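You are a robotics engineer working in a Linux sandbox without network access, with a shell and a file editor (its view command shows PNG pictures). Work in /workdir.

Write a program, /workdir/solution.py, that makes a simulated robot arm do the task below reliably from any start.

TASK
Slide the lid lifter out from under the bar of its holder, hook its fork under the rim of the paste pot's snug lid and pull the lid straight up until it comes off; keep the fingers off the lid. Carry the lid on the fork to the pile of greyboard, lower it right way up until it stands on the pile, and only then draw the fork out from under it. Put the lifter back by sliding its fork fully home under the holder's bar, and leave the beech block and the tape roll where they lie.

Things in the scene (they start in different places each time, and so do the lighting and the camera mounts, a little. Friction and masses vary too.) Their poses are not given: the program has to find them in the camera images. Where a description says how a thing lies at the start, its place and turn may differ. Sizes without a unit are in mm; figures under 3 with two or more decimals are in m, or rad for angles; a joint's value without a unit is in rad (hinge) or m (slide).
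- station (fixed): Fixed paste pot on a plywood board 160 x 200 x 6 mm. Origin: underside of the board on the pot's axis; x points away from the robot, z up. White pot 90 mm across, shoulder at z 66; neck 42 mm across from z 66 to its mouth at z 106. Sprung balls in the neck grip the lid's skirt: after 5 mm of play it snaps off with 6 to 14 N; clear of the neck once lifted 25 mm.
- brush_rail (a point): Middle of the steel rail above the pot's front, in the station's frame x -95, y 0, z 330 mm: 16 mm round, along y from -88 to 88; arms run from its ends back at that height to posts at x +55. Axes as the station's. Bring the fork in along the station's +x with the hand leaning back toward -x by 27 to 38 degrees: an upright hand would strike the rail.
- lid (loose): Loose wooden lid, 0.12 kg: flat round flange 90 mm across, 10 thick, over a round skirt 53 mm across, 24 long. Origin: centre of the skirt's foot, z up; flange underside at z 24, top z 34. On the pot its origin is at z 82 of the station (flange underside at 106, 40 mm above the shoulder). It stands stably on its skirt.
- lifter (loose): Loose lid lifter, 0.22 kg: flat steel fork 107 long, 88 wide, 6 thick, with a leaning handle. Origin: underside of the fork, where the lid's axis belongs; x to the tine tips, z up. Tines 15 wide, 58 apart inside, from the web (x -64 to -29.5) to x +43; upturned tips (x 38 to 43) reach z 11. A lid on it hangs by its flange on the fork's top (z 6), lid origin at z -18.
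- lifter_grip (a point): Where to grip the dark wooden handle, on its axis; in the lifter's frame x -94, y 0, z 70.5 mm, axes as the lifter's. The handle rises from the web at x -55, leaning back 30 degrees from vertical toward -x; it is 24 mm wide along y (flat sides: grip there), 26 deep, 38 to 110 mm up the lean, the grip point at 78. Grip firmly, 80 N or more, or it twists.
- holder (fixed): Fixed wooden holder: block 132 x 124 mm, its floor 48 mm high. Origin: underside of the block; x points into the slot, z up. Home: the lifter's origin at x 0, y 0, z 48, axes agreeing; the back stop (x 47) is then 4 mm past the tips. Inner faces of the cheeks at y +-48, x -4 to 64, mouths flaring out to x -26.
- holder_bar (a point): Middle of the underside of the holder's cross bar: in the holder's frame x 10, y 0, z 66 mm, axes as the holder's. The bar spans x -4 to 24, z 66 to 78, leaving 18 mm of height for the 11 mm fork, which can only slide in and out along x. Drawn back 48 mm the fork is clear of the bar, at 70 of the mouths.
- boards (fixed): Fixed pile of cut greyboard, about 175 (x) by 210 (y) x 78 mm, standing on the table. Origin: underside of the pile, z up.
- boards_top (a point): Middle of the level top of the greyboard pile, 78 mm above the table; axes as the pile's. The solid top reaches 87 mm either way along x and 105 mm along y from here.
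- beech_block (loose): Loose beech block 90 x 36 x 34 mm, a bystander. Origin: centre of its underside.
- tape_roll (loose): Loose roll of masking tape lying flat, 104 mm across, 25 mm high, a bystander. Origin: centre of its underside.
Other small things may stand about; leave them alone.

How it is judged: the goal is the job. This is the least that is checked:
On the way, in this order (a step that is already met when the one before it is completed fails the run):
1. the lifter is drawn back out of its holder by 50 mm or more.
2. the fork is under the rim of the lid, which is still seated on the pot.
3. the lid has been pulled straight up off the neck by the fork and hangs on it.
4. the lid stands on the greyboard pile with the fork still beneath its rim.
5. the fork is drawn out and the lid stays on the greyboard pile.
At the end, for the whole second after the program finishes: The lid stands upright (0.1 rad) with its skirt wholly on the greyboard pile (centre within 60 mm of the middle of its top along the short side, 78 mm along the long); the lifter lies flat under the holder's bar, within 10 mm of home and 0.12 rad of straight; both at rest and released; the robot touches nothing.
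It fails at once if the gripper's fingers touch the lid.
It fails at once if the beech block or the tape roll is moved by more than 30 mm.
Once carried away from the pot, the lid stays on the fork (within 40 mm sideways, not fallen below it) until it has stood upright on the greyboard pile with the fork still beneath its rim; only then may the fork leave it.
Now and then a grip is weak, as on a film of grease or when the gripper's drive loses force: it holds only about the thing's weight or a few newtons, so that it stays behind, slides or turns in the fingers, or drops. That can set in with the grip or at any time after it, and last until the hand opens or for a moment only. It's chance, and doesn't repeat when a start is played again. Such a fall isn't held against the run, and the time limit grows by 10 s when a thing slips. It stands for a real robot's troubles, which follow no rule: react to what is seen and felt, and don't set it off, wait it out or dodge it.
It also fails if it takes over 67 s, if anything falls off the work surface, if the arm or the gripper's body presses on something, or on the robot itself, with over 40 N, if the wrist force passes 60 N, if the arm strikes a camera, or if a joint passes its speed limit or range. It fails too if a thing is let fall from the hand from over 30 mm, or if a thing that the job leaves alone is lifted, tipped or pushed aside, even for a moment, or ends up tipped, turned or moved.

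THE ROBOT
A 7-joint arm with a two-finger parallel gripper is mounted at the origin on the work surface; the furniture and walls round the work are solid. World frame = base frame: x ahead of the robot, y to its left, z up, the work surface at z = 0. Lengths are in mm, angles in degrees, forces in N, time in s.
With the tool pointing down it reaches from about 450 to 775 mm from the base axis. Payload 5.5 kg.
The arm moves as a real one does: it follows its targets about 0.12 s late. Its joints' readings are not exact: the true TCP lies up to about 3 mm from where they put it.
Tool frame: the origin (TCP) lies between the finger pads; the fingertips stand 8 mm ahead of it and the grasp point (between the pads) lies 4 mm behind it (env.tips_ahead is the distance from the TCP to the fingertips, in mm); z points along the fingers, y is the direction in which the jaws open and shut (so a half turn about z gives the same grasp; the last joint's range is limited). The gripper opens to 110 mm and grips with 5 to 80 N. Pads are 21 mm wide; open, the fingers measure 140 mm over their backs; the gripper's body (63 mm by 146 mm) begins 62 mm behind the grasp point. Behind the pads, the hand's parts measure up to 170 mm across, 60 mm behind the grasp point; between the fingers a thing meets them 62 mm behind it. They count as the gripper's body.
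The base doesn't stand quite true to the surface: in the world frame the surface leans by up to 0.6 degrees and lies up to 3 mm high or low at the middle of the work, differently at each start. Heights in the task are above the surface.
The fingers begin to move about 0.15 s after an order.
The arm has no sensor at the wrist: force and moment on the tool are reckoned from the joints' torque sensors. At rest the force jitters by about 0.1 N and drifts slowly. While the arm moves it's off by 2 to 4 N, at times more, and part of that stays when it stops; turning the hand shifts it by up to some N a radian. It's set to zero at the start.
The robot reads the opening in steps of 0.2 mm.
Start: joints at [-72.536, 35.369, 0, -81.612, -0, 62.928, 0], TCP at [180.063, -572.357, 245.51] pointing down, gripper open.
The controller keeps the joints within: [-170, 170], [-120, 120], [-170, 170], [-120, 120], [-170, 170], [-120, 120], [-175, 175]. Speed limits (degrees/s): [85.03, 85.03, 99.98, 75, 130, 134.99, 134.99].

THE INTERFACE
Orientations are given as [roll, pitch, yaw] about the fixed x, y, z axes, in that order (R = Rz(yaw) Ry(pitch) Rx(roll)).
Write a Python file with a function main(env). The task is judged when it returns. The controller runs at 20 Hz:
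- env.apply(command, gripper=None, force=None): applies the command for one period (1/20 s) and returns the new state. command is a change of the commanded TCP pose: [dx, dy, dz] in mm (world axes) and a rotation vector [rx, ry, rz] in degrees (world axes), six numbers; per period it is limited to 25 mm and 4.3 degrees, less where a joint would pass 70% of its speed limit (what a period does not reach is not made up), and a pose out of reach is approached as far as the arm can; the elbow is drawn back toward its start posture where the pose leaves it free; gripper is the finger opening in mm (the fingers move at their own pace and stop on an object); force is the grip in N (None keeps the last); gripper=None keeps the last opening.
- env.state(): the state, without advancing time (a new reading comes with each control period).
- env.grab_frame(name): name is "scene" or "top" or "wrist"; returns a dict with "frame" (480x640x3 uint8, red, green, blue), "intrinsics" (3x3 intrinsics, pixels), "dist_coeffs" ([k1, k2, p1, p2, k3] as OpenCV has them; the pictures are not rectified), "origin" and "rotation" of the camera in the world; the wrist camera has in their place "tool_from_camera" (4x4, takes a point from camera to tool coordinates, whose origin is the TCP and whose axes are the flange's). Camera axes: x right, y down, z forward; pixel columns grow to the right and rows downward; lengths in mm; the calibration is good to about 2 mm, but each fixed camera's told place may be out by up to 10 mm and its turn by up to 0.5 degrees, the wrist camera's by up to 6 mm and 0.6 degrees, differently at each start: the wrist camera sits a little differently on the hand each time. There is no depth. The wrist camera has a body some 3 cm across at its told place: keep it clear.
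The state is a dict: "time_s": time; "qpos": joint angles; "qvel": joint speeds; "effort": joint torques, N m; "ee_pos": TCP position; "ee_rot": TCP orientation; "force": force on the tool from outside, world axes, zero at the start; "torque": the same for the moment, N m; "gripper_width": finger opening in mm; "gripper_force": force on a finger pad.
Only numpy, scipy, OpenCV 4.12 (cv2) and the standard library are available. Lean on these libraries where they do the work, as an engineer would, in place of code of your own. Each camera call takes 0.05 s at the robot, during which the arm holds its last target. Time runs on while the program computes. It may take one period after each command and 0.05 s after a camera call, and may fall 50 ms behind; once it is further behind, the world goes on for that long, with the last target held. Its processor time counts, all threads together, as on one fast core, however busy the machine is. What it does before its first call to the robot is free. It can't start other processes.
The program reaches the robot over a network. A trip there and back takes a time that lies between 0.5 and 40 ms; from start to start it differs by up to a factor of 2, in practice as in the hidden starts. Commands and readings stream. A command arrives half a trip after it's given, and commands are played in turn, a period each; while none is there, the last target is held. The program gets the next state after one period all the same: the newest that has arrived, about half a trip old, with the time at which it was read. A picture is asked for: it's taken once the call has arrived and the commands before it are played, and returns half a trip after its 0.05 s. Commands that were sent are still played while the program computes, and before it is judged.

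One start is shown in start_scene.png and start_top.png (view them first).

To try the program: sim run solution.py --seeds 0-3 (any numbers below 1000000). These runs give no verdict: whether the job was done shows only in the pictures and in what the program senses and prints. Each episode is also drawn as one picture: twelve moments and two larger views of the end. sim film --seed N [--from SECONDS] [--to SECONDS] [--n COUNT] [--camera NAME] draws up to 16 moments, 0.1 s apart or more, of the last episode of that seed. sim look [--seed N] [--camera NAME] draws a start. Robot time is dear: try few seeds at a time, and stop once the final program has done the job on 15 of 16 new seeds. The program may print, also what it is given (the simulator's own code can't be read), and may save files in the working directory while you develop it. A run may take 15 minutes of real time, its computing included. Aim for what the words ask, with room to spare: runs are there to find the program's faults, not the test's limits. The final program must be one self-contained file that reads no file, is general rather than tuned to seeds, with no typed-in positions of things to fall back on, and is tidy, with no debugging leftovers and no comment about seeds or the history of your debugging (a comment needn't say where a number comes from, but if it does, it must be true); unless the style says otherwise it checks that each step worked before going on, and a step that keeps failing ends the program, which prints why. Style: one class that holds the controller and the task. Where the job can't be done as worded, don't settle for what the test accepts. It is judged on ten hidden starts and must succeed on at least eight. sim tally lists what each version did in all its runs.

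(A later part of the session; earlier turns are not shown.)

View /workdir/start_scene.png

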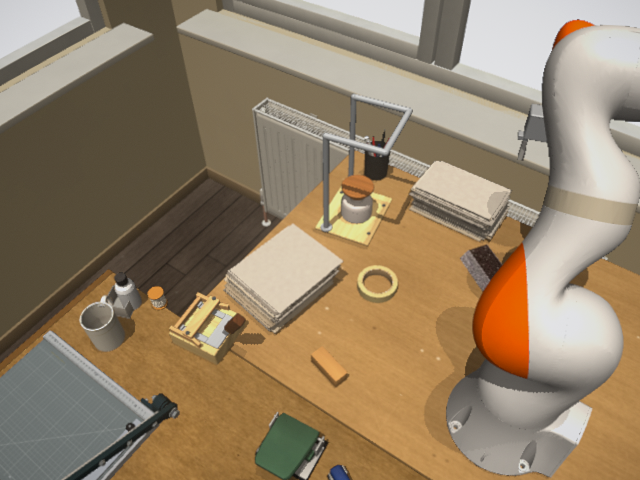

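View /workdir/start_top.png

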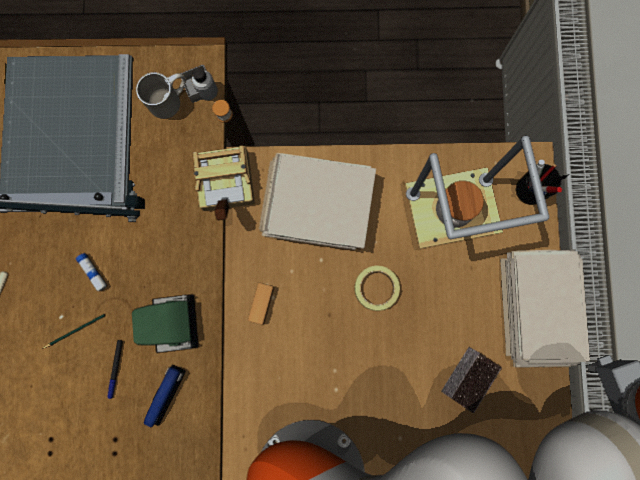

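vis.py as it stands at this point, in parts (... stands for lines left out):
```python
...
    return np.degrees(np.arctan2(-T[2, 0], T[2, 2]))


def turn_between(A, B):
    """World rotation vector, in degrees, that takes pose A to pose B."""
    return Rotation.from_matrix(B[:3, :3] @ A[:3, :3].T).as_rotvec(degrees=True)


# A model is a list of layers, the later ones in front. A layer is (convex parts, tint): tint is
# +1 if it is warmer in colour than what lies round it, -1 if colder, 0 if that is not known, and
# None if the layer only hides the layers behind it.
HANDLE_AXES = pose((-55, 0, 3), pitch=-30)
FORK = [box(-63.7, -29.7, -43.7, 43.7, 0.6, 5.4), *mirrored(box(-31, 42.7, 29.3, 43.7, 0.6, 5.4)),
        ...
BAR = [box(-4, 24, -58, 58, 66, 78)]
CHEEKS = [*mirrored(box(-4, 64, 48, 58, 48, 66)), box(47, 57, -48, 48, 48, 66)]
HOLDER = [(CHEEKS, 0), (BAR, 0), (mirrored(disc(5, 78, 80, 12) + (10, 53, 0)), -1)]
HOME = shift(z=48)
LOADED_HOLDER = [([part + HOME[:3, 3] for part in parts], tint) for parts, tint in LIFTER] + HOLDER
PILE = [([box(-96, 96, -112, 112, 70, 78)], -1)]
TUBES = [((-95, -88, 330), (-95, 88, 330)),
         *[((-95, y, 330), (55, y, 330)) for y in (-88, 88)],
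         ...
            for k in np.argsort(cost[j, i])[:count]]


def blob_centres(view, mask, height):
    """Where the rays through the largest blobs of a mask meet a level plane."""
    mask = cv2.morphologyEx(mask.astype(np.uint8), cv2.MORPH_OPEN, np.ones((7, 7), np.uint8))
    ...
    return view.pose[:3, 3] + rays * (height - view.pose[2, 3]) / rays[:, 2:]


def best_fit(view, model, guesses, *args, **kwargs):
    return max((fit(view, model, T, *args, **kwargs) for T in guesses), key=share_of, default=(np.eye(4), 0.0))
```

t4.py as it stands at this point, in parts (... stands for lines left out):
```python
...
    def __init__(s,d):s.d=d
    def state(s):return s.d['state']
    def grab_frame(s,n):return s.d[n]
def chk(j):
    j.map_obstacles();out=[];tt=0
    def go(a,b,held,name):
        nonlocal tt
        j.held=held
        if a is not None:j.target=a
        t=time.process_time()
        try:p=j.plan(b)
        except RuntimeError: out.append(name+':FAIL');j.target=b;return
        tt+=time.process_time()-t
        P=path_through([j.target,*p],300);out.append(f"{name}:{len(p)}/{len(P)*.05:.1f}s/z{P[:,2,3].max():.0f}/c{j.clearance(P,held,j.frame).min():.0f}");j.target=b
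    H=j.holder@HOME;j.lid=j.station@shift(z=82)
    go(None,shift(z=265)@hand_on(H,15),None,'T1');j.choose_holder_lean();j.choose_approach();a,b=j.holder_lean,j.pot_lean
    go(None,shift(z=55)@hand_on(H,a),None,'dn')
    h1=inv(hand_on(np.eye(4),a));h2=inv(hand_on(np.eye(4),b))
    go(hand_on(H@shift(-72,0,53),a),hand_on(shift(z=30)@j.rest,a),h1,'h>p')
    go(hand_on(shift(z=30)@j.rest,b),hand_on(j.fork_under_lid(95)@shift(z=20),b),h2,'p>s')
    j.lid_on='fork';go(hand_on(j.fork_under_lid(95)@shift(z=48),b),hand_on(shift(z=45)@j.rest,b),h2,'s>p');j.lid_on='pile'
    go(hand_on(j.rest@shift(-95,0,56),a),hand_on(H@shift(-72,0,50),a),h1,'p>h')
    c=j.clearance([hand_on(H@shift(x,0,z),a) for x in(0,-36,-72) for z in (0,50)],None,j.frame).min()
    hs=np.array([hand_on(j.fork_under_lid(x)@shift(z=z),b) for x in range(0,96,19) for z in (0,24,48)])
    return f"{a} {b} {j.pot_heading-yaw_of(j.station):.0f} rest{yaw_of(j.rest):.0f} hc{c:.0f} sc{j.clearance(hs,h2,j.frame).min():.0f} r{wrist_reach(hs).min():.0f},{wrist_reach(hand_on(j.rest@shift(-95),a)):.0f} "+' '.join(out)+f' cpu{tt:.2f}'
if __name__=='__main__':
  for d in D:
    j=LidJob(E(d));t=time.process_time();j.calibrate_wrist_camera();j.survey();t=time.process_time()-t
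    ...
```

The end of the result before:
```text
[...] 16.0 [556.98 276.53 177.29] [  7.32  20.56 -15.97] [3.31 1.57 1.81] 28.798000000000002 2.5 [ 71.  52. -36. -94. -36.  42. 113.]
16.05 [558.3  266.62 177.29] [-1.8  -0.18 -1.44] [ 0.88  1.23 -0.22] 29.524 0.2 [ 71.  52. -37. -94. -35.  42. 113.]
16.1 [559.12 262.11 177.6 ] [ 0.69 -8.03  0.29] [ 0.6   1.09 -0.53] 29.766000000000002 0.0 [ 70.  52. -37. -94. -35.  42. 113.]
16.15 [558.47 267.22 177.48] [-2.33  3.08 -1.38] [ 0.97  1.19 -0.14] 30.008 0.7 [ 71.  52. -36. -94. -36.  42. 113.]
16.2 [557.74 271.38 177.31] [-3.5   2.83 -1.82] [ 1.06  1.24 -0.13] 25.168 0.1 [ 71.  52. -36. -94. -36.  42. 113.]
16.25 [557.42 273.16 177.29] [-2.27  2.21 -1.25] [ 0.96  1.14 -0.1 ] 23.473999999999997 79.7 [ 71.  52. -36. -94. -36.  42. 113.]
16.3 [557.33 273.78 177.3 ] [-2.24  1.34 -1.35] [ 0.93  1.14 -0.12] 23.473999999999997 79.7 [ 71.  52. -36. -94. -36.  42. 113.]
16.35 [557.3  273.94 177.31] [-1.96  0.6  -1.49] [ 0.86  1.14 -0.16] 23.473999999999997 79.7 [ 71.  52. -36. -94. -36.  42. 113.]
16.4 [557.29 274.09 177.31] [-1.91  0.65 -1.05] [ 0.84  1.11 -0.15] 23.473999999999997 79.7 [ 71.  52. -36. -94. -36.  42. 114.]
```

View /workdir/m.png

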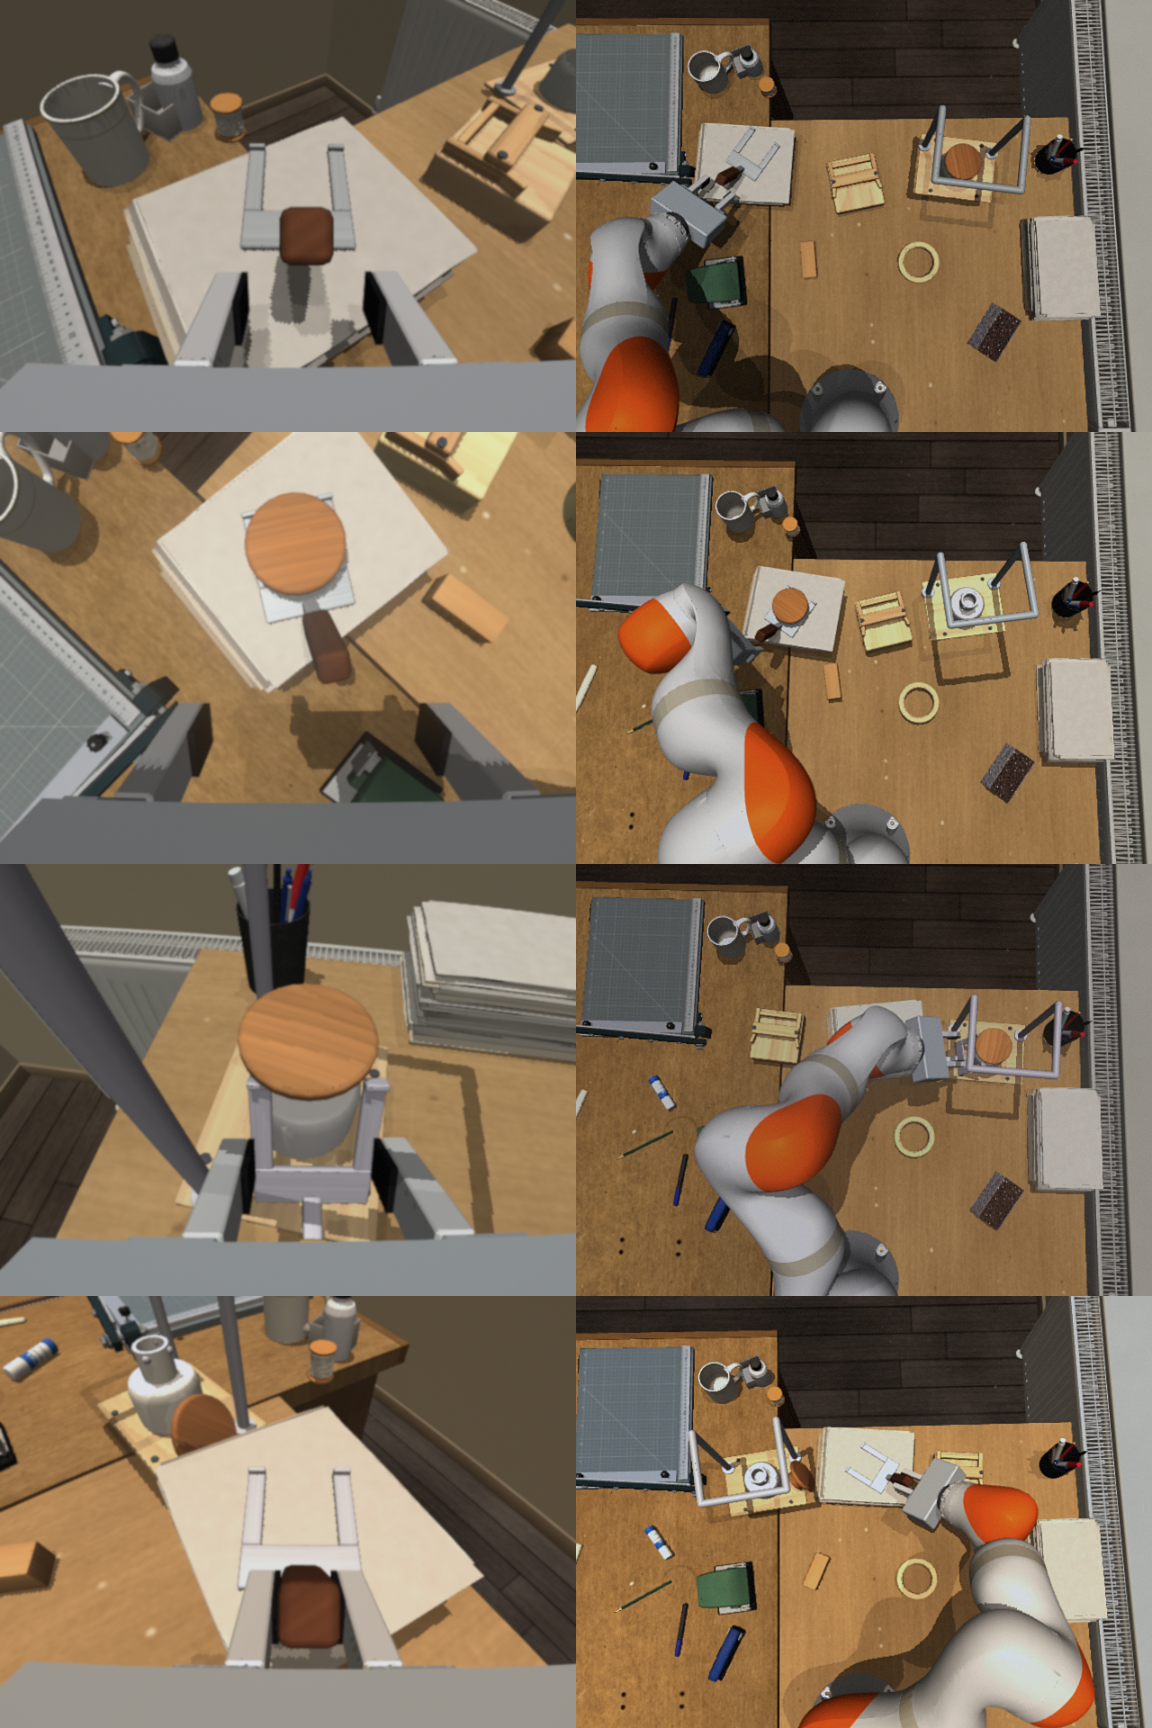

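```bash
cd /workdir; python3 - <<'E'
from util import *
from cur import *
for f in ('30.191','17.914','75.477'):
  log,shots,notes=pickle.load(open(glob.glob(f'data/r_*{f}.pkl')[0],'rb'))
  w=make_view(shots[-3][1],np.eye(4));t=make_view(shots[-2][1],np.eye(4))
  print(np.percentile(t.redness,[50,80]),t.redness[330,420],np.percentile(w.redness,[50,70,80,90,95,97,99]).round(3))
  if f=='30.191':print(w.redness[120,330],w.redness[230,360],w.redness[260,560],w.redness[250,200],w.redness[195,520])
E
```

```text
[0.1  0.14] 0.13966252 [0.06 0.11 0.12 0.12 0.13 0.17 0.18]
0.18428016 0.12835199 0.113517806 0.12003835 0.13521665
[0.09 0.13] 0.12655927 [0.03 0.05 0.11 0.12 0.12 0.13 0.22]
[0.09 0.13] 0.1305117 [0.05 0.09 0.11 0.12 0.12 0.12 0.17]
```

```bash
cd /workdir; python3 - <<'E'
from util import *
from cur import *
ims=[]
for f in sorted(glob.glob('data/r_*')):
  log,shots,notes=pickle.load(open(f,'rb'))
  sh=shots[-3][1] if shots[-1][0]=='scene' else shots[3][1]
  w=make_view(sh,np.eye(4));m=(w.redness>0.55*w.warmth+0.015)&(w.warmth>0.05)
  m=cv2.morphologyEx(m.astype('u1'),cv2.MORPH_OPEN,np.ones((7,7),'u1'))>0
  im=sh['frame'].copy();im[m,1]=255;ims.append(cv2.resize(im,None,fx=.55,fy=.55))
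ims=ims[-20:]
cv2.imwrite('m.png',np.vstack([np.hstack(ims[i:i+5]) for i in range(0,len(ims)-4,5)])[...,::-1])
E
```

View /workdir/m.png

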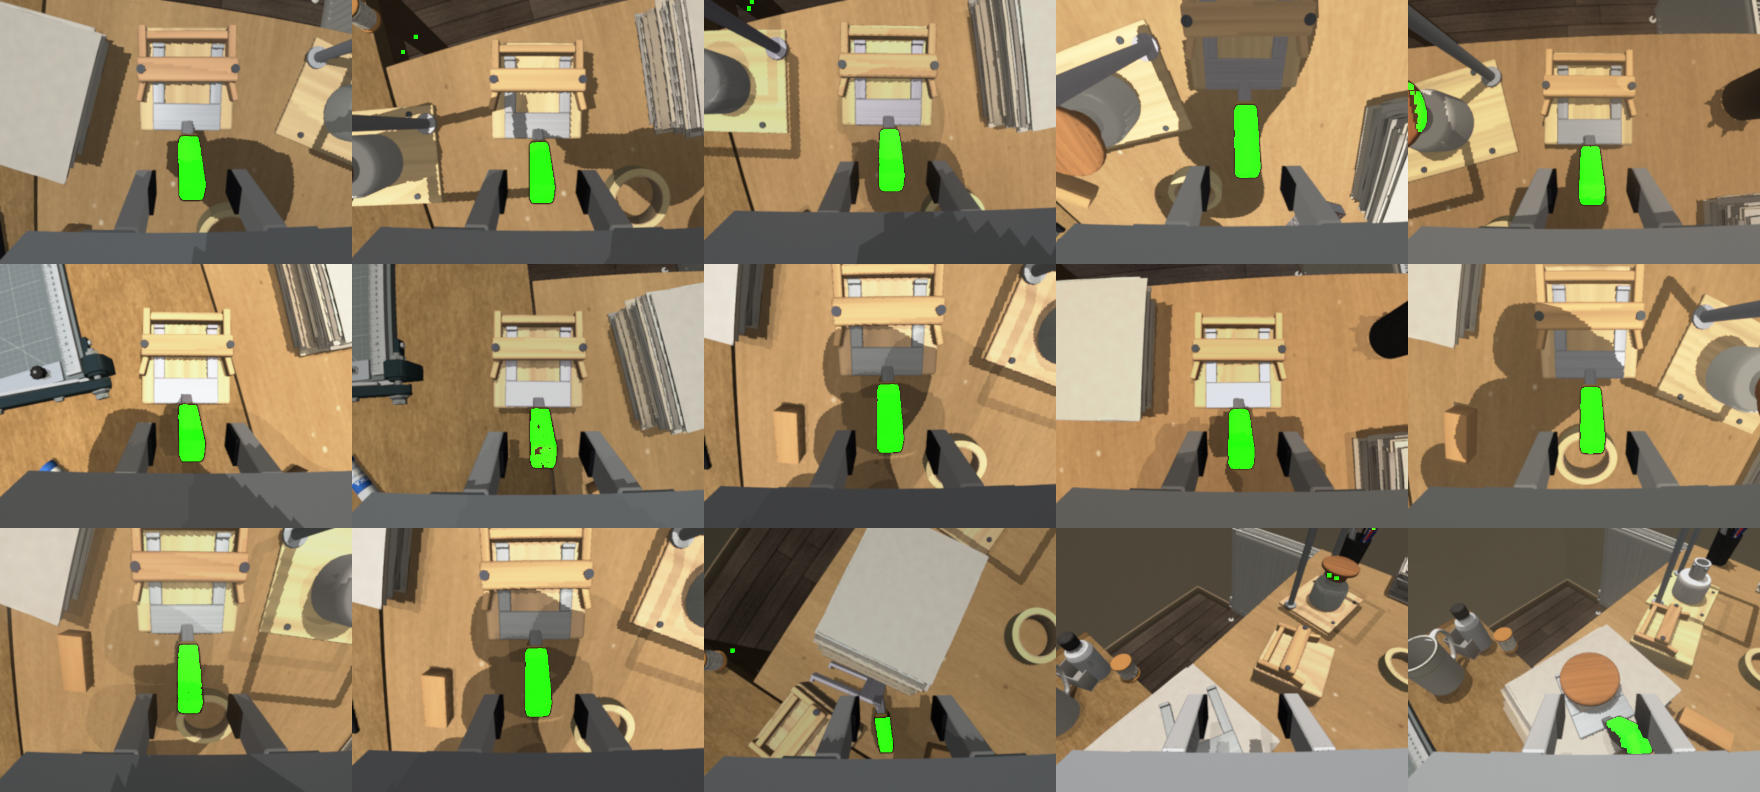

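```bash
cd /workdir; python3 - <<'E'
s=open('vis.py').read()
a=s.index("def blob_centres");b=s.index("def best_fit")
s=s[:a]+'''def handle_spots(view, height):
    """Where the rays through the largest blobs of the handle's red-brown hue meet a level plane."""
    mask = np.uint8((view.redness > 0.55 * view.warmth + 0.015) & (view.warmth > 0.05))
    mask = cv2.morphologyEx(mask, cv2.MORPH_OPEN, np.ones((7, 7), np.uint8))
    _, _, stats, centres = cv2.connectedComponentsWithStats(mask)
    centres = centres[1 + np.argsort(-stats[1:, cv2.CC_STAT_AREA])[:2]]
    rays = np.c_[centres, np.ones(len(centres))] @ (view.pose[:3, :3] @ inv(view.K)).T
    return view.pose[:3, 3] + rays * (height - view.pose[2, 3]) / rays[:, 2:]


'''+s[b:]
s=s.replace('''# +1 if it is warmer in colour than what lies round it, -1 if colder, 0 if that is not known, and
# None if the layer only hides the layers behind it.''','''# +1 if it is warmer in colour than what lies round it, -1 if colder, 0 if that is not known.
# The shapes are those seen in the pictures, with bevelled and rounded edges.''')
s=s.replace("HOME = shift(z=48)\n","HOME = shift(z=48)                  # lifter in the holder's frame\n")
s='''"""Take the paste pot's lid off with the lid lifter, stand it on the greyboard pile, put the lifter back.

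The fork goes under the lid from the station's side, not along its +x, and the hand leans about 50
degrees there, not 27 to 38. Along +x this arm's elbow limit puts many stations out of reach, and at
27 to 38 degrees the wrist camera would rise into the rail. The holder in turn can only be reached
with a nearly upright hand, so the grip is changed twice, while the lifter lies on the pile.
"""
'''+s
open('vis.py','w').write(s)
s=open('task.py').read()
s=s[:s.index("class LidJob")]
s=s.replace("GRIP_POINT = shift(-94, 0, 70.5)\nON_FORK = shift(z=-18)\n","GRIP_POINT = shift(-94, 0, 70.5)    # in the lifter's frame\nON_FORK = shift(z=-18)              # a hanging lid in the lifter's frame\n").replace("def path_through(hands, speed, turn_speed=60.0):","def path_through(hands, speed):").replace("(keys[:, 3:], turn_speed)","(keys[:, 3:], TURN_SPEED)").replace("PERIOD = 0.05\n","PERIOD = 0.05\nTURN_SPEED = 60                     # degrees/s\n")
s+='''class LidJob:
    """Controller and task. A check that fails raises RuntimeError; run() then looks again and goes on."""

    OPEN = 56             # finger opening round the handle
    FIRM_GRIP = 80
    LIGHT_GRIP = 15       # holds the lifter but lets it be turned in the fingers
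    FAST = 300            # mm/s
    DRAW_BACK = 72        # the fork is clear of the holder's mouths
    STAND_OFF = 95        # the fork is clear of the lid
    ENTRY = 8             # the fork's underside over the lid's foot, going under the rim
    PULL = 44             # from there to a lid that is clear of the neck
    CARRY_HEIGHT = 168    # over the table: even a fork that swings down clears the pile and the holder
    MAX_FAILURES = 4

    def __init__(self, env):
        self.env = env
        self.state = env.state()
        self.target = self.hand()
        self.grip_force = self.FIRM_GRIP
        self.camera = None                                  # wrist camera in the hand frame
        self.station = self.holder = self.pile = None       # poses of the fixed things
        self.frame = self.tops = None                       # obstacles: the rail's tubes, level tops
        self.holder_lean = self.pot_lean = self.pot_heading = None
        self.rest = None                                    # the lifter's place on the pile
        self.held = None                                    # lifter in the hand frame, while gripped
        self.lean = None                                    # of the hand, when it gripped
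        self.loose = None                                   # lifter in the world, while not gripped
        self.lost = False                                   # the loose lifter has to be searched for
        self.lid = None
        self.lid_on = "pot"                                 # then "fork", then "pile"

    # ------------------------------------------------------------ controller

    def hand(self):
        return pose(self.state["ee_pos"], *self.state["ee_rot"]) @ inv(HAND_TO_TOOL)

    def step(self, hand, gripper=None):
        old, new = self.target @ HAND_TO_TOOL, hand @ HAND_TO_TOOL
        self.state = self.env.apply(np.r_[new[:3, 3] - old[:3, 3], turn_between(old, new)],
                                    gripper=gripper, force=self.grip_force)
        self.target = hand

    def settle(self):
        for n in range(15):
            before = self.hand()
            self.step(self.target)
            if n >= 2 and distance(before, self.hand()) < 0.15:
                break

    def follow(self, path, max_force, gripper=None):
        """Play a path; stop and return False if the force changes by more than max_force."""
        at_start = np.array(self.state["force"])
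        for hand in path:
            self.step(hand, gripper)
            self.check_holding()
            if np.linalg.norm(self.state["force"] - at_start) > max_force:
                self.step(self.hand())
                self.settle()
                return False
        self.settle()
        return True

    def move(self, *hands, speed=FAST, max_force=22, gripper=None):
        for _ in range(3):
            if not self.follow(path_through([self.target, *hands], speed), max_force, gripper):
                raise RuntimeError("the hand met something on its way")
            if distance(self.hand(), hands[-1]) < 2.5:
                return
            # A joint's speed limit has cut the motion short: make up the rest.
            self.target, hands, speed = self.hand(), hands[-1:], min(speed, 90)
        raise RuntimeError("the hand does not get to its target")

    def move_lifter(self, *lifters, **kwargs):
        self.move(*(T @ inv(self.held) for T in lifters), **kwargs)

    def fingers(self, opening):
        for n in range(30):
            width = self.state["gripper_width"]
            self.step(self.target, opening)
            if n >= 5 and abs(self.state["gripper_width"] - width) < 0.3:
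                break

    # ------------------------------------------------------------ keeping clear

    def map_obstacles(self):
        tubes = np.vstack([np.linspace(a, b, int(np.linalg.norm(np.subtract(a, b)) / 15)) for a, b in TUBES])
        self.frame = np.c_[move_points(self.station, tubes), np.full(len(tubes), 8.0)]
        self.tops = np.vstack([slab(self.station, 32, 32, 106), slab(self.lid, 32, 32, 34),
                               slab(self.pile, 96, 112, 78), slab(self.holder @ shift(30), 34, 58, 80)])

    def clearance(self, hands, held, obstacles):
        hands = np.array(hands)
        gaps = [distance_to(HAND_SOLIDS, hands, obstacles)]
        if held is not None:
            solids = np.vstack([FORK_SOLID, LID_SOLID]) if self.lid_on == "fork" else FORK_SOLID
            gaps.append(distance_to(solids, hands @ held, obstacles))
        return np.min(gaps, axis=0)

    def plan(self, goal):
        """Poses that lead to goal within reach and clear of things (straight, or aside and over), or None."""
        ends = np.array([self.target, goal])
        zones = [(spheres, margin, self.clearance(ends, self.held, spheres))
                 for spheres, margin in ((self.frame, 25), (self.tops, 15))]

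        def passable(*hands):
            path = path_through(hands, self.FAST)[::2]
            reach = wrist_reach(path)
            if reach.min() < min(REACH[0], *wrist_reach(ends) - 1) or reach.max() > REACH[1]:
                return False
            # Near an end that is itself closer than the margin, it is enough to draw away.
            slack = 0.05 * np.linalg.norm(path[:, None, :3, 3] - ends[:, :3, 3], axis=-1) - 3
            return all((self.clearance(path, self.held, spheres) > np.minimum((at_ends + slack).min(1), margin)).all()
                       for spheres, margin, at_ends in zones)

        def ways_up(end, height):
            rise = height - end[2, 3]
            for aside in SIDESTEPS:
                x, y, _ = move_points(pose(yaw=yaw_of(end)), (*aside, 0))
                way = [shift(x, y, min(15, rise)) @ end, shift(x, y, rise) @ end]
                if passable(end, *way):
                    yield way

        lowest = ends[:, 2, 3].max()
        if self.held is not None and np.hypot(*(goal - self.target)[:2, 3]) > 80:
            lowest = max(lowest, self.CARRY_HEIGHT + GRIP_POINT[2, 3])
        elif passable(*ends):
            return [goal]
        for height in (lowest, lowest + 45, *(h for h in (330, 385, 445, 480) if h > lowest + 45)):
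            for up, down in product(*(islice(ways_up(end, height), 3) for end in ends)):
                if passable(ends[0], *up, *down[::-1], goal):
                    return [*up, *down[::-1], goal]
        return None

    def travel(self, *goals, gripper=None):
        """Go to the first of the hand poses that a clear path leads to; returns its index."""
        for index, goal in enumerate(goals):
            way = self.plan(goal)
            if way:
                self.move(*way, gripper=gripper)
                return index
        raise RuntimeError("no clear path within the arm's reach")

    def has_room(self, hand, gap):
        return (REACH[0] < wrist_reach(hand) < REACH[1]
                and self.clearance([hand], None, np.vstack([self.frame, self.tops]))[0] > gap)

    def choose_holder_lean(self):
        """The lean that lets the arm draw the lifter back, with room at the rail."""
        def merit(lean):
            hands = np.array([hand_on(self.holder @ HOME @ shift(x, 0, z), lean)
                              for x, z in ((0, 0), (0, 60), (-self.DRAW_BACK, 0), (-self.DRAW_BACK, 50))])
            gap = self.clearance(hands, None, self.frame).min()
            return min(wrist_reach(hands).min() - REACH[0], 0), min(gap, 30)

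        self.holder_lean = max(range(20, -16, -5), key=merit)

    def choose_approach(self):
        """Heading and lean at the pot, coming from the pile's side, and the lifter's place on the pile."""
        side = np.sign((inv(self.station) @ self.pile)[1, 3])

        def merit(option):
            lean, entry = option[0], self.station @ pose(yaw=-side * option[1])
            hands = np.array([hand_on(entry @ shift(x, 0, z), lean)
                              for x in (0, -40, -70, -self.STAND_OFF) for z in np.linspace(88, self.CARRY_HEIGHT, 6)])
            gap = self.clearance(hands, inv(hand_on(np.eye(4), lean)), self.frame).min()
            reach = wrist_reach(hands)
            return min(reach.min() - REACH[0] - 12, REACH[1] - 25 - reach.max(), 0), min(gap, 18)

        self.pot_lean, turn = max(product((51, 47, 43), (78, 81, 75, 84, 72, 87, 69)), key=merit)
        self.pot_heading = yaw_of(self.station) - side * turn
        rests = [pose(self.pile[:3, 3] + (0, 0, 78), yaw=-side * yaw) for yaw in range(5, 90, 3)]
        self.rest = min(rests, key=lambda T: abs(wrist_reach(hand_on(T, self.pot_lean)) - 560))

    # ------------------------------------------------------------ seeing

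    def fixed_view(self, name):
        shot = self.env.grab_frame(name)
        return make_view(shot, pose(shot["origin"], *shot["rotation"]))

    def wrist_view(self):
        """The wrist picture, with the hand's own parts that stand in it."""
        hand, half = self.hand(), self.state["gripper_width"] / 2
        view = make_view(self.env.grab_frame("wrist"), hand @ self.camera)
        parts = [*mirrored(box(-11, 11, half, half + 17, -12, 62)), box(-33, 33, -85, 85, 60, 100)]
        view.hand_parts = [move_points(hand, part) for part in parts]
        return view

    def screens(self, view):
        """What may stand between the wrist camera and the lifter."""
        parts = view.hand_parts + [move_points(self.lid, FLANGE[0])]
        return parts if self.depth_in_holder() is None else parts + [move_points(self.holder, BAR[0])]

    @staticmethod
    def seen(name, result, least):
        if share_of(result) < least:
            raise RuntimeError(f"the {name} cannot be made out in the picture")
        return result[0]

    def calibrate_wrist_camera(self):
        """Find how the camera sits on the hand from the finger pads in its picture."""
        shot = self.env.grab_frame("wrist")
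        told = np.array(shot["tool_from_camera"])
        result = fit(make_view(shot, told), [(pads(self.state["gripper_width"]), 0)], np.eye(4),
                     (4, 4, 4, 0.3, 0.3, 0.3), 20, pivot=told[:3, 3])
        self.camera = HAND_TO_TOOL @ inv(self.seen("pair of finger pads", result, 0.35)) @ told

    def survey(self):
        """Find the station, the pile and the holder in the top camera's picture."""
        view = self.fixed_view("top")
        yaws, spread = range(-24, 25, 8), (10, 10, 0, 0, 0, 8)
        red = np.float32(view.redness > np.percentile(view.redness[::4, ::4], 80) + 0.05)
        lids = find_flat(view, red, 116, [(disc(55, 0, 0), 0), (FLANGE[0], 1)], count=3)
        stations = [turned_to_rail(view, T) for T in lids]
        self.station = self.seen("station", best_fit(view, STATION, stations, spread, 6), 0.5)
        piles = find_flat(view, view.warmth, 78, [(box(-112, 112, -128, 128, 0, 0), 0.25), (PILE_TOP, 0.04)], yaws, 2)
        self.pile = self.seen("pile", best_fit(view, PILE, piles, spread, 6), 0.4)
        pattern = [(box(-64, 64, -62, 62, 0, 0), 0.24), *((part, 0) for part in FORK), (BAR[0], 0.28)]
        holders = find_flat(view, view.warmth, 54, pattern, yaws, 3, cell=3.0)
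        self.holder = self.seen("holder", best_fit(view, LOADED_HOLDER, holders, spread, 6), 0.45)
        self.lid = self.station @ shift(z=82)
        self.map_obstacles()

    def look_for_lid(self, view, guesses, search):
        lid, share = best_fit(view, LID, guesses, (4, 4, 2, 0, 0, 0), search, view.hand_parts)
        if share > 0.6:
            self.lid = lid
        return share > 0.6

    def look_at_loose_lifter(self, view, spread):
        self.lost = True
        self.loose = self.seen("lifter", fit(view, LIFTER, self.loose, spread, 10, self.screens(view)), 0.5)
        self.lost = False

    def search_for_lifter(self):
        """Try upright poses of the lifter, with the lid if it had it, wherever a handle is seen."""
        view, grip = self.wrist_view(), GRIP_POINT[:3, 3]
        guesses = [pose(spot, yaw=yaw_of(self.loose) + turn) @ inv(GRIP_POINT)
                   for surface in (0, 50, 76) for spot in handle_spots(view, surface + grip[2])
                   for turn in range(-48, 49, 12)]
        model, screens = (LIFTER + LID, view.hand_parts) if self.lid_on == "fork" else (LIFTER, self.screens(view))
        result = best_fit(view, model, guesses, (10, 10, 10, 3, 3, 8), 20, screens, grip)
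        if self.lid_on == "fork" and not self.look_for_lid(view, [result[0]], 10):
            raise RuntimeError("the lid has fallen off the fork")
        for _ in range(3):
            result = fit(view, LIFTER, result[0], (10, 10, 10, 6, 6, 8), 0, self.screens(view), grip)
        self.loose = self.seen("dropped lifter", result, 0.6)

    def track_lifter(self, view):
        """Measure how the lifter sits in the fingers, where it can turn about the grip and slide."""
        hand, screens = self.hand(), self.screens(view)
        grasp = inv(self.held)[:3, 3]

        def slips(angles, slides, search):
            guesses = [shift(z=-slide) @ hand @ pose(pitch=angle) @ self.held for angle in angles for slide in slides]
            return best_fit(view, LIFTER, guesses, (3, 1, 3, 0.4, 3, 0.5), search, screens, grasp)

        steady = fit(view, LIFTER, hand @ self.held, (0.4, 0.7, 0.3, 0.3, 0.15, 0.4), 0, screens, grasp)
        moved = slips((0, 3.5, 7), (0,), 0)
        if max(share_of(steady), share_of(moved)) < 0.62:
            moved = max(moved, slips(np.arange(-10, 66, 5) - self.droop(), (0, 12, 24), 10), key=share_of)
        lifter, share = moved if share_of(moved) > share_of(steady) + 0.1 else steady
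        if share > 0.4:
            self.held = inv(hand) @ lifter
        else:  # Still between the fingers but out of sight: it hangs behind them.
            self.held = pose(pitch=HANGING - self.droop()) @ self.held

    def check_holding(self):
        if self.held is not None and self.state["gripper_width"] < 15:
            self.loose, self.held, self.lost = self.lifter(), None, True
            self.settle()
            raise RuntimeError("the lifter has left the fingers")

    def check(self, lid_search=None):
        """Look at the lifter in the hand, and at the lid if a search range (pixels) is given."""
        def lid_guesses():
            return [self.lifter() @ ON_FORK, self.lid] if self.lid_on == "fork" else [self.lid]

        self.check_holding()
        view = self.wrist_view()
        found = lid_search is None or self.look_for_lid(view, lid_guesses(), lid_search)
        self.track_lifter(view)
        found = found or self.look_for_lid(view, lid_guesses(), 20)
        if self.slipped():
            raise RuntimeError("the lifter has slipped in the fingers")
        if not found:
            raise RuntimeError("the lid is not where it should be")
        return view

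    # ------------------------------------------------------------ what is known of the lifter

    def lifter(self):
        return self.loose if self.held is None else self.hand() @ self.held

    def droop(self):
        return pitch_of(self.held) - self.lean

    def slipped(self):
        """Whether the lifter has moved more in the fingers than the hand can make up for."""
        return not -4 < self.droop() < 8 or distance(self.held @ GRIP_POINT, np.eye(4)) > 9

    def depth_at(self, place, length, height=20):
        """How far the fork's tips are drawn back from a place, or None if not in line with it and near."""
        x, y, z = move_points(inv(place) @ self.lifter(), (43, 0, 0))
        return 43 - x if -20 < 43 - x < length and abs(y) < 15 and z < height else None

    def depth_in_holder(self):
        return self.depth_at(self.holder @ HOME, self.DRAW_BACK + 25)

    def depth_at_lid(self):
        """The same at a standing lid, as long as the pot's shoulder or the pile is under the tips."""
        if self.lid_on == "fork":
            return None
        return self.depth_at(self.under_lid(0), 70 if self.lid_on == "pot" else 125)

    def under_lid(self, height):
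        """Pose of a level fork centred on the lid, height above the lid's foot."""
        heading = self.pot_heading if self.lid_on == "pot" else yaw_of(self.rest)
        return pose(self.lid[:3, 3] + (0, 0, height), yaw=heading)

    def is_home(self):
        error = inv(self.holder @ HOME) @ self.loose
        return self.held is None and not self.lost and distance(error, np.eye(4)) < 6 and abs(yaw_of(error)) < 4

    # ------------------------------------------------------------ taking and leaving the lifter

    def locate_lifter(self):
        """Look at the holder from above the rail's height, then from close by."""
        self.travel(shift(z=265) @ hand_on(self.holder @ HOME, 15), gripper=self.OPEN)
        view = self.wrist_view()
        result = fit(view, LOADED_HOLDER, self.holder, (10, 10, 3, 0, 0, 2), 24, view.hand_parts)
        holder = self.seen("holder", result, 0.35)
        # The top camera's error is much the same for all three things.
        correction = shift(*(holder - self.holder)[:3, 3])
        self.station, self.pile, self.lid = correction @ self.station, correction @ self.pile, correction @ self.lid
        self.holder, self.loose = holder, holder @ HOME
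        self.map_obstacles()
        self.choose_holder_lean()
        self.choose_approach()
        self.travel(shift(z=55) @ hand_on(self.loose, self.holder_lean))
        view = self.wrist_view()
        self.look_at_loose_lifter(view, (4, 4, 2, 0.3, 0.3, 2))
        self.holder = fit(view, HOLDER, self.loose @ inv(HOME), (2, 2, 0, 0, 0, 1), 0, view.hand_parts)[0]

    def wanted_lean(self):
        at_holder = self.lid_on == "pile" or self.depth_in_holder() is not None
        return self.holder_lean if at_holder else self.pot_lean

    def approach_lost_lifter(self):
        """Find the lifter where it fell, and bring the open hand over its handle."""
        self.fingers(100)
        self.move(self.target @ shift(z=25), speed=150)
        above = pose((*self.loose[:2, 3], 170), yaw=yaw_of(self.loose))
        lookouts = [hand_on(above @ shift(x, 0, z), lean)
                    for x, z in ((-30, 0), (-90, 0), (-30, 90), (-30, 200)) for lean in (15, 0, 30, 45)]
        self.travel(*(hand for hand in lookouts if self.has_room(hand, 15)))
        self.search_for_lifter()
        wanted = self.wanted_lean()
        leans = [lean for lean in sorted([wanted, *range(-15, 56, 5)], key=lambda lean: abs(lean - wanted))
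                 if all(self.has_room(hand_on(self.loose, lean) @ shift(z=z), 5) for z in (0, 25, 50))]
        index = self.travel(*(hand_on(self.loose, lean) @ shift(z=50) for lean in leans), gripper=self.OPEN)
        self.lean = leans[index]
        self.look_at_loose_lifter(self.wrist_view(), (4, 4, 4, 2, 2, 3))

    def grip(self):
        if self.lost:
            self.approach_lost_lifter()
        else:
            self.lean = self.wanted_lean()
        self.move(hand_on(self.loose, self.lean), speed=90)
        self.grip_force = self.FIRM_GRIP
        self.fingers(0)
        if not 20 < self.state["gripper_width"] < 28:
            self.lost = True
            raise RuntimeError("the fingers did not close on the handle")
        view = self.wrist_view()
        self.held = inv(self.hand()) @ fit(view, LIFTER, self.loose, (1.5, 2, 0.5, 0.3, 0.2, 1), 0, self.screens(view))[0]

    def take_lifter(self):
        """Grip the lifter, slide it out from under the bar or the set-down lid, and raise it to try the grip."""
        self.grip()
        in_holder, at_lid = self.depth_in_holder(), self.depth_at_lid()
        if (in_holder is not None and self.lid_on == "pile") or (at_lid is not None and self.lid_on == "pot"):
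            return
        if in_holder is not None:
            self.draw_back(self.DRAW_BACK - in_holder, 3)
        elif at_lid is not None:
            self.draw_back(self.STAND_OFF - at_lid, 5)
        rise = 28 if in_holder is not None else max(28, 106 - self.lifter()[2, 3])
        self.move_lifter(shift(z=rise) @ self.lifter(), speed=150)
        view = self.check()
        if self.lid_on == "pile" and self.look_for_lid(view, [self.lifter() @ ON_FORK], 0):
            self.lid_on = "fork"
            raise RuntimeError("the lid has come away with the fork")

    def draw_back(self, length, lift):
        start = shift(z=lift) @ self.lifter()
        self.move_lifter(start, start @ shift(-length), speed=80, max_force=15)

    def level_on(self, place):
        """Stand the tips of a drooping fork on a place and, gripping lightly, swing it flat again."""
        grasp, hands = inv(self.held)[:3, 3], []
        for angle in np.linspace(self.droop(), 0, 6):
            hand = place @ pose(pitch=-self.lean)
            hand[:3, 3] = move_points(place @ shift(43) @ pose(pitch=angle) @ shift(-43), grasp)
            hands.append(hand)
        if distance(hands[0], self.target) > 60:
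            self.travel(shift(z=25) @ hands[0])
        self.move(shift(z=3) @ hands[0], speed=120)
        self.grip_force = self.LIGHT_GRIP
        self.move(*hands, speed=95, max_force=30)
        self.grip_force = self.FIRM_GRIP
        self.held = inv(self.hand()) @ place

    def touch_down(self):
        """Lower the fork until a surface is felt under it; returns the fork's height."""
        if self.follow(path_through([self.target, shift(z=-19) @ self.target], 10), 5):
            raise RuntimeError("the fork does not meet the surface")
        return self.lifter()[2, 3]

    def release(self):
        self.loose = pose(self.lifter()[:3, 3], yaw=yaw_of(self.lifter()))
        self.held = None
        self.fingers(self.OPEN)

    def slide_to(self, place, back):
        """Set the fork on a surface, back from a place, slide it there just clear of the surface and let go."""
        start = place @ shift(-back)
        if abs(self.droop()) < 2.5 and distance(start, self.lifter()) > 60:
            self.travel(shift(z=50) @ start @ inv(self.held))
            self.check()
        if abs(self.droop()) < 2.5 and not self.slipped():
            self.move_lifter(shift(z=5) @ start, speed=120)
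            place = shift(z=self.touch_down() - place[2, 3] + 0.5) @ place
            doubt = 0.3
        else:
            self.level_on(start)
            doubt = 2
        self.move_lifter(place @ shift(-back, 0, 2.5), place @ shift(z=2.5), place, speed=70, max_force=16)
        self.release()
        self.look_at_loose_lifter(self.wrist_view(), (3, 3, doubt, 0.2, 0.2, 2))

    def put_home(self):
        mouth, back = self.DRAW_BACK - 8, self.depth_in_holder()
        self.slide_to(self.holder @ HOME, mouth if back is None else min(back, mouth))
        if not self.is_home():
            raise RuntimeError("the lifter is not fully home")

    def set_on_pile(self):
        """Lay the lifter on the middle of the pile; a lid on the fork comes to stand there first."""
        carrying = self.lid_on == "fork"
        if self.slipped():
            self.level_on(shift(z=3) @ self.rest)
            doubt = 3
        else:
            self.travel(shift(z=self.CARRY_HEIGHT - 78) @ self.rest @ inv(self.held))
            self.check(8 if carrying else None)
            if carrying:
                self.move_lifter(shift(z=26) @ self.rest, speed=150)
            self.move_lifter(shift(z=8) @ self.rest, speed=35 if carrying else 150)
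            self.rest[2, 3] = self.touch_down()
            doubt = 0.3
        self.release()
        view = self.wrist_view()
        if carrying:
            if not self.look_for_lid(view, [self.rest], 24):
                raise RuntimeError("the lid does not stand on the pile")
            self.lid_on = "pile"
            self.map_obstacles()
        self.look_at_loose_lifter(view, (3, 3, doubt, 0.2, 0.2, 2))

    # ------------------------------------------------------------ the lid

    def hook_lid(self):
        """Slide the fork under the rim, steering by the wrist camera."""
        def fork(back=0.0, up=0.0):
            return self.under_lid(self.ENTRY + up) @ shift(-back)

        if self.depth_at_lid() is None:
            self.travel(fork(self.STAND_OFF, self.CARRY_HEIGHT - 82 - self.ENTRY) @ inv(self.held))
            self.check(20)
            self.move_lifter(fork(self.STAND_OFF), fork(62), speed=95, max_force=12)
        for _ in range(5):
            self.check(6)
            x, y, z = (inv(fork()) @ self.lifter())[:3, 3]
            if abs(x) < 2 and abs(y) < 1.5 and abs(z) < 5 and abs(pitch_of(self.lifter())) < 2:
                return
            self.move_lifter(fork(max(-x, 0), z), fork(max(-x, 0)), fork(), speed=55, max_force=12)
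        raise RuntimeError("the fork does not centre under the lid")

    def pull_lid(self):
        seated = self.lid[2, 3]
        self.move_lifter(shift(z=self.PULL) @ self.lifter(), speed=30, max_force=30)
        self.lid_on = "fork"
        try:
            self.check(8)
        finally:
            if self.lid[2, 3] < seated + 15:
                self.lid_on = "pot"
        if self.lid_on == "pot":
            raise RuntimeError("the lid has not come off")

    def leave_station(self):
        """Back out from under the rail's frame the way the fork came in, rising first if it has the lid."""
        entry = pose(self.station[:3, 3], yaw=self.pot_heading)
        back = self.depth_at(entry, self.STAND_OFF - 10, 250)
        if back is not None:
            rise = max(self.CARRY_HEIGHT + GRIP_POINT[2, 3] - self.target[2, 3], 0) if self.lid_on == "fork" else 0
            raised = shift(z=rise) @ self.target
            self.move(raised, entry @ shift(back - self.STAND_OFF) @ inv(entry) @ raised, speed=150)

    def confirm_lid_on_pile(self):
        for name in ("top", "scene"):
            lid, share = fit(self.fixed_view(name), LID, self.lid, (10, 10, 0, 0, 0, 0), 14)
            if share > 0.5 and distance(lid, self.rest) < 55:
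                return
        raise RuntimeError("the lifter is home, but the fixed cameras do not show the lid on the pile")

    # ------------------------------------------------------------ the task

    def advance(self):
        """Do the next thing that the state of the lifter and the lid calls for."""
        if self.held is None:
            self.take_lifter()
        elif self.slipped() and self.depth_in_holder() is not None:
            self.put_home()
        elif self.slipped() and self.depth_at_lid() is not None:
            # Lay it on the pot's shoulder or on the pile, to grip it afresh.
            self.slide_to(self.under_lid(66 - 82 if self.lid_on == "pot" else 0), self.depth_at_lid())
        elif self.lid_on == "pile":
            self.put_home()
        elif self.lid_on == "pot" and self.lean == self.pot_lean and not self.slipped():
            self.hook_lid()
            self.pull_lid()
        else:
            self.leave_station()
            self.set_on_pile()

    def run(self):
        self.calibrate_wrist_camera()
        self.survey()
        self.locate_lifter()
        failures = 0
        while not (self.lid_on == "pile" and self.is_home()):
            try:
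                self.advance()
            except RuntimeError as trouble:
                failures += 1
                if failures > self.MAX_FAILURES:
                    raise
                print(f"{self.state['time_s']:.1f} s: {trouble}")
                if self.held is not None and not self.slipped():
                    self.track_lifter(self.wrist_view())
        self.move(shift(z=55) @ self.target, speed=150)
        self.confirm_lid_on_pile()


def main(env):
    try:
        LidJob(env).run()
        print("Done: the lid stands on the pile and the lifter is home.")
    except RuntimeError as trouble:
        print(f"Stopped: {trouble}.")
'''
s=s.replace("LID_SOLID = np.array([(0, 0, -1, 30, 30, 17, 0)])\n","LID_SOLID = np.array([(0, 0, -1, 30, 30, 17, 0)])\n# Steps aside that a path may take before it rises, along and across the hand's heading.\nSIDESTEPS = ((0, 0), (-50, 0), (0, 50), (0, -50), (50, 0), (-100, 0), (-60, 60), (-60, -60), (40, 70), (40, -70))\n")
open('task.py','w').write(s)
s=open('vis.py').read()
s=s.replace("def turn_between",'''def distance(A, B):
    return np.linalg.norm(A[:3, 3] - B[:3, 3])


def turn_between''')
s=s.replace("PILE = [([box(-96, 96, -112, 112, 70, 78)], -1)]","PILE_TOP = box(-96, 96, -112, 112, 70, 78)\nPILE = [([PILE_TOP], -1)]")
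s=s.replace("def handle_spots",'''def turned_to_rail(view, station):
    """The station turned about the pot's axis so that its rail lies best on the picture's edges."""
    points, normals, tints = outline(view, STATION[1:], station)
    turned = [station @ pose(yaw=yaw) for yaw in range(-30, 31, 3)]
    uv = np.stack([project(view, move_points(T, points)) for T in turned], axis=1)
    return turned[np.argmax(edge_strength(view, uv, normals, tints, 3.0).mean(axis=0))]


def handle_spots''')
open('vis.py','w').write(s)
s=open('hooks.py').read()
a=s.index("    class J(");b=s.index("    j=J(r)")
s=s[:a]+'''    global fit
    fit0=fit;last=[]
    def fit(*a,**k):
        res=fit0(*a,**k);last.append(res);return res
    class J(LidJob):
        def note(s,name,view,model,T,d):
            q=[round(float(q),2) for t,q in last if t is T or np.allclose(t,T)][:1] or ['best',round(max(float(q) for t,q in last),2)];last.clear()
            print(f"{s.state['time_s']:5.1f} {name:6s}",*q,_six(d));notes.append((name,len(r.shots)-1,view.pose,model,T))
        def track_lifter(s,v): last.clear();super().track_lifter(v);s.note('grip',v,LIFTER,s.lifter(),pose(pitch=-s.lean)@s.held@GRIP_POINT)
        def look_for_lid(s,v,*a): last.clear();k=super().look_for_lid(v,*a);s.note('lid',v,LID,s.lid,inv(s.lifter())@s.lid);return k
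        def look_at_loose_lifter(s,v,*a):
            o=s.loose;last.clear()
            try: super().look_at_loose_lifter(v,*a)
            finally: s.note('loose',v,LIFTER,s.loose,inv(o)@s.loose)
        def confirm_lid_on_pile(s):
            last.clear()
            try: super().confirm_lid_on_pile()
            finally: print('final lid',[round(float(q),2) for t,q in last],(inv(s.pile)@s.lid)[:3,3],'home',_six(inv(s.holder@HOME)@s.loose))
'''+s[b:]
open('hooks.py','w').write(s)
s=open('t4.py').read()
a=s.index("def chk");b=s.index("if __name__")
s=s[:a]+'''def chk(j):
    j.lid=j.station@shift(z=82);j.map_obstacles();out=[];tt=0
    def go(a,b,held,name):
        nonlocal tt
        j.held=held
        if a is not None:j.target=a
        t=time.process_time();p=j.plan(b);tt+=time.process_time()-t
        if p is None: out.append(name+':FAIL');j.target=b;return
        P=path_through([j.target,*p],300);out.append(f"{name}:{len(P)*.05:.1f}s/z{P[:,2,3].max():.0f}/c{j.clearance(P,held,j.frame).min():.0f}");j.target=b
    H=j.holder@HOME
    go(None,shift(z=265)@hand_on(H,15),None,'T1');j.choose_holder_lean();j.choose_approach();a,b=j.holder_lean,j.pot_lean
    go(None,shift(z=55)@hand_on(H,a),None,'dn')
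    h1=inv(hand_on(np.eye(4),a));h2=inv(hand_on(np.eye(4),b));U=j.under_lid(8)
    go(hand_on(H@shift(-72,0,31),a),hand_on(shift(z=90)@j.rest,a),h1,'h>p')
    go(hand_on(shift(z=28)@j.rest,b),hand_on(U@shift(-95,0,78),b),h2,'p>s')
    j.lid_on='fork';go(None,hand_on(shift(z=90)@j.rest,b),h2,'s>p');j.lid_on='pile';j.lid=j.rest;j.map_obstacles()
    go(hand_on(j.rest@shift(-95,0,33),a),hand_on(H@shift(-64,0,50),a),h1,'p>h')
    c=j.clearance([hand_on(H@shift(x,0,z),a) for x in(0,-36,-72) for z in (0,50)],None,j.frame).min()
    hs=np.array([hand_on(U@shift(-x,0,z),b) for x in range(0,96,19) for z in range(0,80,13)])
    return f"{a} {b} {j.pot_heading-yaw_of(j.station):.0f} rest{yaw_of(j.rest):.0f} hc{c:.0f} sc{j.clearance(hs,h2,j.frame).min():.0f} r{wrist_reach(hs).min():.0f},{wrist_reach(hand_on(j.rest@shift(-95),a)):.0f} "+' '.join(out)+f' cpu{tt:.2f}'
'''+s[b:]
open('t4.py','w').write(s)
E
sed -i 's/n<150/n<400/' t5.py; sh build.sh; python3 t4.py; python3 t5.py 2>/dev/null
```

```text
[ 640. -298.  -14.] [647. -30.   7.] [613. 199. -10.] 0.22 10 51 -78 rest-41 hc51 sc18 r652,563 T1:2.7s/z383/c61 dn:1.2s/z383/c65 h>p:1.9s/z238/c87 p>s:2.0s/z239/c20 s>p:1.8s/z239/c20 p>h:2.2s/z238/c83 cpu0.04
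[617. -28.  13.] [ 633. -256.   -2.] [572. 257.   1.] 0.21 20 51 -78 rest-38 hc42 sc18 r548,556 T1:2.1s/z384/c73 dn:1.2s/z383/c33 h>p:4.2s/z445/c36 p>s:1.5s/z239/c20 s>p:1.1s/z239/c19 p>h:3.9s/z330/c26 cpu0.19
[624. 250. -12.] [656. -26. -16.] [ 619. -332.   -7.] 0.28 15 51 78 rest23 hc82 sc18 r477,579 T1:2.8s/z383/c122 dn:1.2s/z383/c82 h>p:2.1s/z239/c81 p>s:2.1s/z239/c19 s>p:2.0s/z239/c19 p>h:2.4s/z238/c81 cpu0.06
[570. -81.   2.] [ 627. -292.  -13.] [599. 159.  -0.] 0.28 -15 51 -78 rest-50 hc18 sc18 r540,581 T1:2.1s/z383/c59 dn:1.8s/z383/c26 h>p:4.0s/z445/c32 p>s:1.2s/z239/c18 s>p:1.0s/z239/c17 p>h:4.4s/z445/c18 cpu0.32
[667. 181. -12.] [617. -70. -11.] [ 606. -340.   -1.] 0.3 5 51 78 rest23 hc89 sc18 r534,592 T1:2.6s/z383/c122 dn:1.2s/z383/c86 h>p:1.9s/z239/c99 p>s:2.0s/z239/c19 s>p:1.8s/z239/c19 p>h:2.1s/z238/c95 cpu0.06
[ 639. -304.   -6.] [595. 273. -16.] [633. -49.  -6.] 0.27 20 51 -78 rest-65 hc432 sc18 r607,555 T1:4.0s/z383/c189 dn:1.2s/z383/c424 h>p:1.8s/z239/c136 p>s:1.2s/z238/c20 s>p:1.3s/z239/c19 p>h:1.7s/z239/c231 cpu0.04
[ 587. -346.   -3.] [611. 202.  -6.] [600. -69.   7.] 0.23 20 51 -78 rest-74 hc361 sc18 r529,562 T1:3.3s/z383/c112 dn:1.2s/z383/c371 h>p:1.9s/z239/c147 p>s:1.2s/z239/c19 s>p:1.1s/z239/c19 p>h:2.0s/z238/c242 cpu0.05
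[ 622. -287.   -8.] [585. -23.  10.] [633. 245.  -4.] 0.22 0 51 -78 rest-32 hc51 sc18 r598,588 T1:2.6s/z383/c77 dn:1.2s/z383/c69 h>p:2.0s/z238/c90 p>s:2.0s/z239/c20 s>p:1.8s/z239/c20 p>h:2.2s/z238/c85 cpu0.05
[614. 228.   8.] [ 604. -275.   -4.] [633. -46.  -5.] 0.24 20 51 78 rest56 hc314 sc18 r598,554 T1:2.0s/z383/c332 dn:1.2s/z383/c313 h>p:1.7s/z239/c140 p>s:1.3s/z239/c19 s>p:1.2s/z239/c18 p>h:1.9s/z239/c234 cpu0.06
[ 639. -258.    8.] [592. -46.  14.] [617. 177.  -9.] 0.27 5 51 -78 rest-44 hc25 sc18 r518,569 T1:2.5s/z383/c50 dn:1.2s/z383/c34 h>p:2.0s/z239/c61 p>s:1.7s/z238/c19 s>p:1.5s/z239/c19 p>h:2.2s/z239/c55 cpu0.06
[ 564. -328.  -10.] [584. -92.  12.] [630. 159.  -3.] 0.29 0 51 -78 rest-44 hc19 sc18 r554,576 T1:2.4s/z384/c28 dn:1.2s/z383/c26 h>p:2.0s/z239/c29 p>s:1.9s/z238/c19 s>p:1.7s/z239/c19 p>h:2.2s/z238/c27 cpu0.06
[607. 212. -13.] [ 595. -240.  -12.] [601. -40.   0.] 0.32 10 51 78 rest62 hc273 sc18 r461,553 T1:2.1s/z384/c293 dn:1.2s/z383/c273 h>p:2.0s/z239/c103 p>s:1.2s/z238/c18 s>p:1.0s/z238/c18 p>h:1.7s/z181/c197 cpu0.05
[ 616. -310.  -10.] [652. -98. -13.] [605. 228.   0.] 0.27 15 51 -78 rest-38 hc51 sc18 r603,559 T1:2.6s/z383/c37 dn:1.2s/z383/c48 h>p:2.0s/z239/c89 p>s:2.0s/z239/c20 s>p:2.1s/z239/c19 p>h:2.3s/z239/c84 cpu0.06
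[ 627. -323.   -7.] [565.  32. -17.] [587. 236.   6.] 0.28 -5 51 -78 rest-41 hc170 sc18 r596,580 T1:2.8s/z384/c144 dn:1.2s/z383/c189 h>p:1.6s/z239/c221 p>s:2.1s/z239/c18 s>p:2.2s/z239/c19 p>h:1.8s/z239/c222 cpu0.04
[576. -48.  11.] [ 606. -251.    8.] [590. 189.  -8.] 0.21 20 51 -78 rest-47 hc41 sc18 r515,563 T1:2.0s/z383/c71 dn:1.2s/z383/c30 h>p:4.2s/z445/c36 p>s:1.4s/z239/c20 s>p:1.2s/z239/c18 p>h:4.5s/z445/c36 cpu0.23
[622. 302. -12.] [ 582. -295.   -6.] [567. -78.   7.] 0.3 20 51 78 rest65 hc434 sc18 r461,560 T1:1.9s/z384/c446 dn:1.2s/z383/c430 h>p:1.9s/z239/c242 p>s:1.6s/z239/c19 s>p:1.4s/z239/c19 p>h:1.6s/z181/c338 cpu0.05
[ 568. -337.   13.] [587. 220.  -4.] [588. -53.   4.] 15 51 -84 rest-74 hc382 sc10 r439,555 T1:3.8s/z384/c117 dn:1.2s/z383/c392 h>p:1.9s/z238/c131 p>s:1.7s/z238/c9 s>p:1.5s/z238/c9 p>h:2.0s/z238/c226 cpu0.06
[ 583. -299.  -14.] [610. -76.  12.] [578. 196.  11.] 0 51 -78 rest-47 hc8 sc18 r594,563 T1:2.8s/z384/c37 dn:1.6s/z384/c18 h>p:2.2s/z238/c39 p>s:2.0s/z239/c19 s>p:1.8s/z238/c19 p>h:2.5s/z238/c23 cpu0.05
[576. -50.   3.] [621. 151.  11.] [ 648. -329.  -12.] -5 51 78 rest20 hc7 sc18 r634,628 T1:3.5s/z384/c31 dn:1.6s/z384/c19 h>p:4.0s/z445/c26 p>s:1.8s/z239/c18 s>p:1.6s/z238/c18 p>h:3.8s/z330/c20 cpu0.18
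[641. -79.  12.] [603. 195. -13.] [ 580. -315.   -1.] 20 51 69 rest29 hc160 sc10 r704,563 T1:3.3s/z384/c79 dn:1.2s/z383/c146 h>p:3.5s/z284/c44 p>s:1.5s/z239/c29 s>p:1.3s/z238/c29 p>h:4.5s/z445/c36 cpu0.15
[567. -53.  -9.] [658. 150.   7.] [ 592. -312.    7.] -10 51 78 rest29 hc8 sc18 r571,606 T1:3.6s/z384/c31 dn:1.7s/z384/c24 h>p:4.0s/z445/c28 p>s:1.5s/z239/c20 s>p:1.2s/z238/c18 p>h:4.3s/z445/c17 cpu0.32
[ 562. -284.   13.] [620. -50. -14.] [599. 164.  13.] 5 51 -84 rest-50 hc75 sc10 r441,569 T1:3.1s/z384/c41 dn:1.2s/z383/c85 h>p:1.7s/z238/c93 p>s:2.1s/z238/c10 s>p:1.6s/z238/c9 p>h:2.0s/z238/c91 cpu0.07
[ 565. -344.   13.] [617. -47. -15.] [567. 281.   3.] 5 51 -84 rest-35 hc136 sc10 r436,566 T1:2.7s/z383/c50 dn:1.2s/z383/c150 h>p:1.9s/z238/c158 p>s:2.3s/z239/c10 s>p:2.1s/z238/c10 p>h:2.2s/z238/c155 cpu0.05
```

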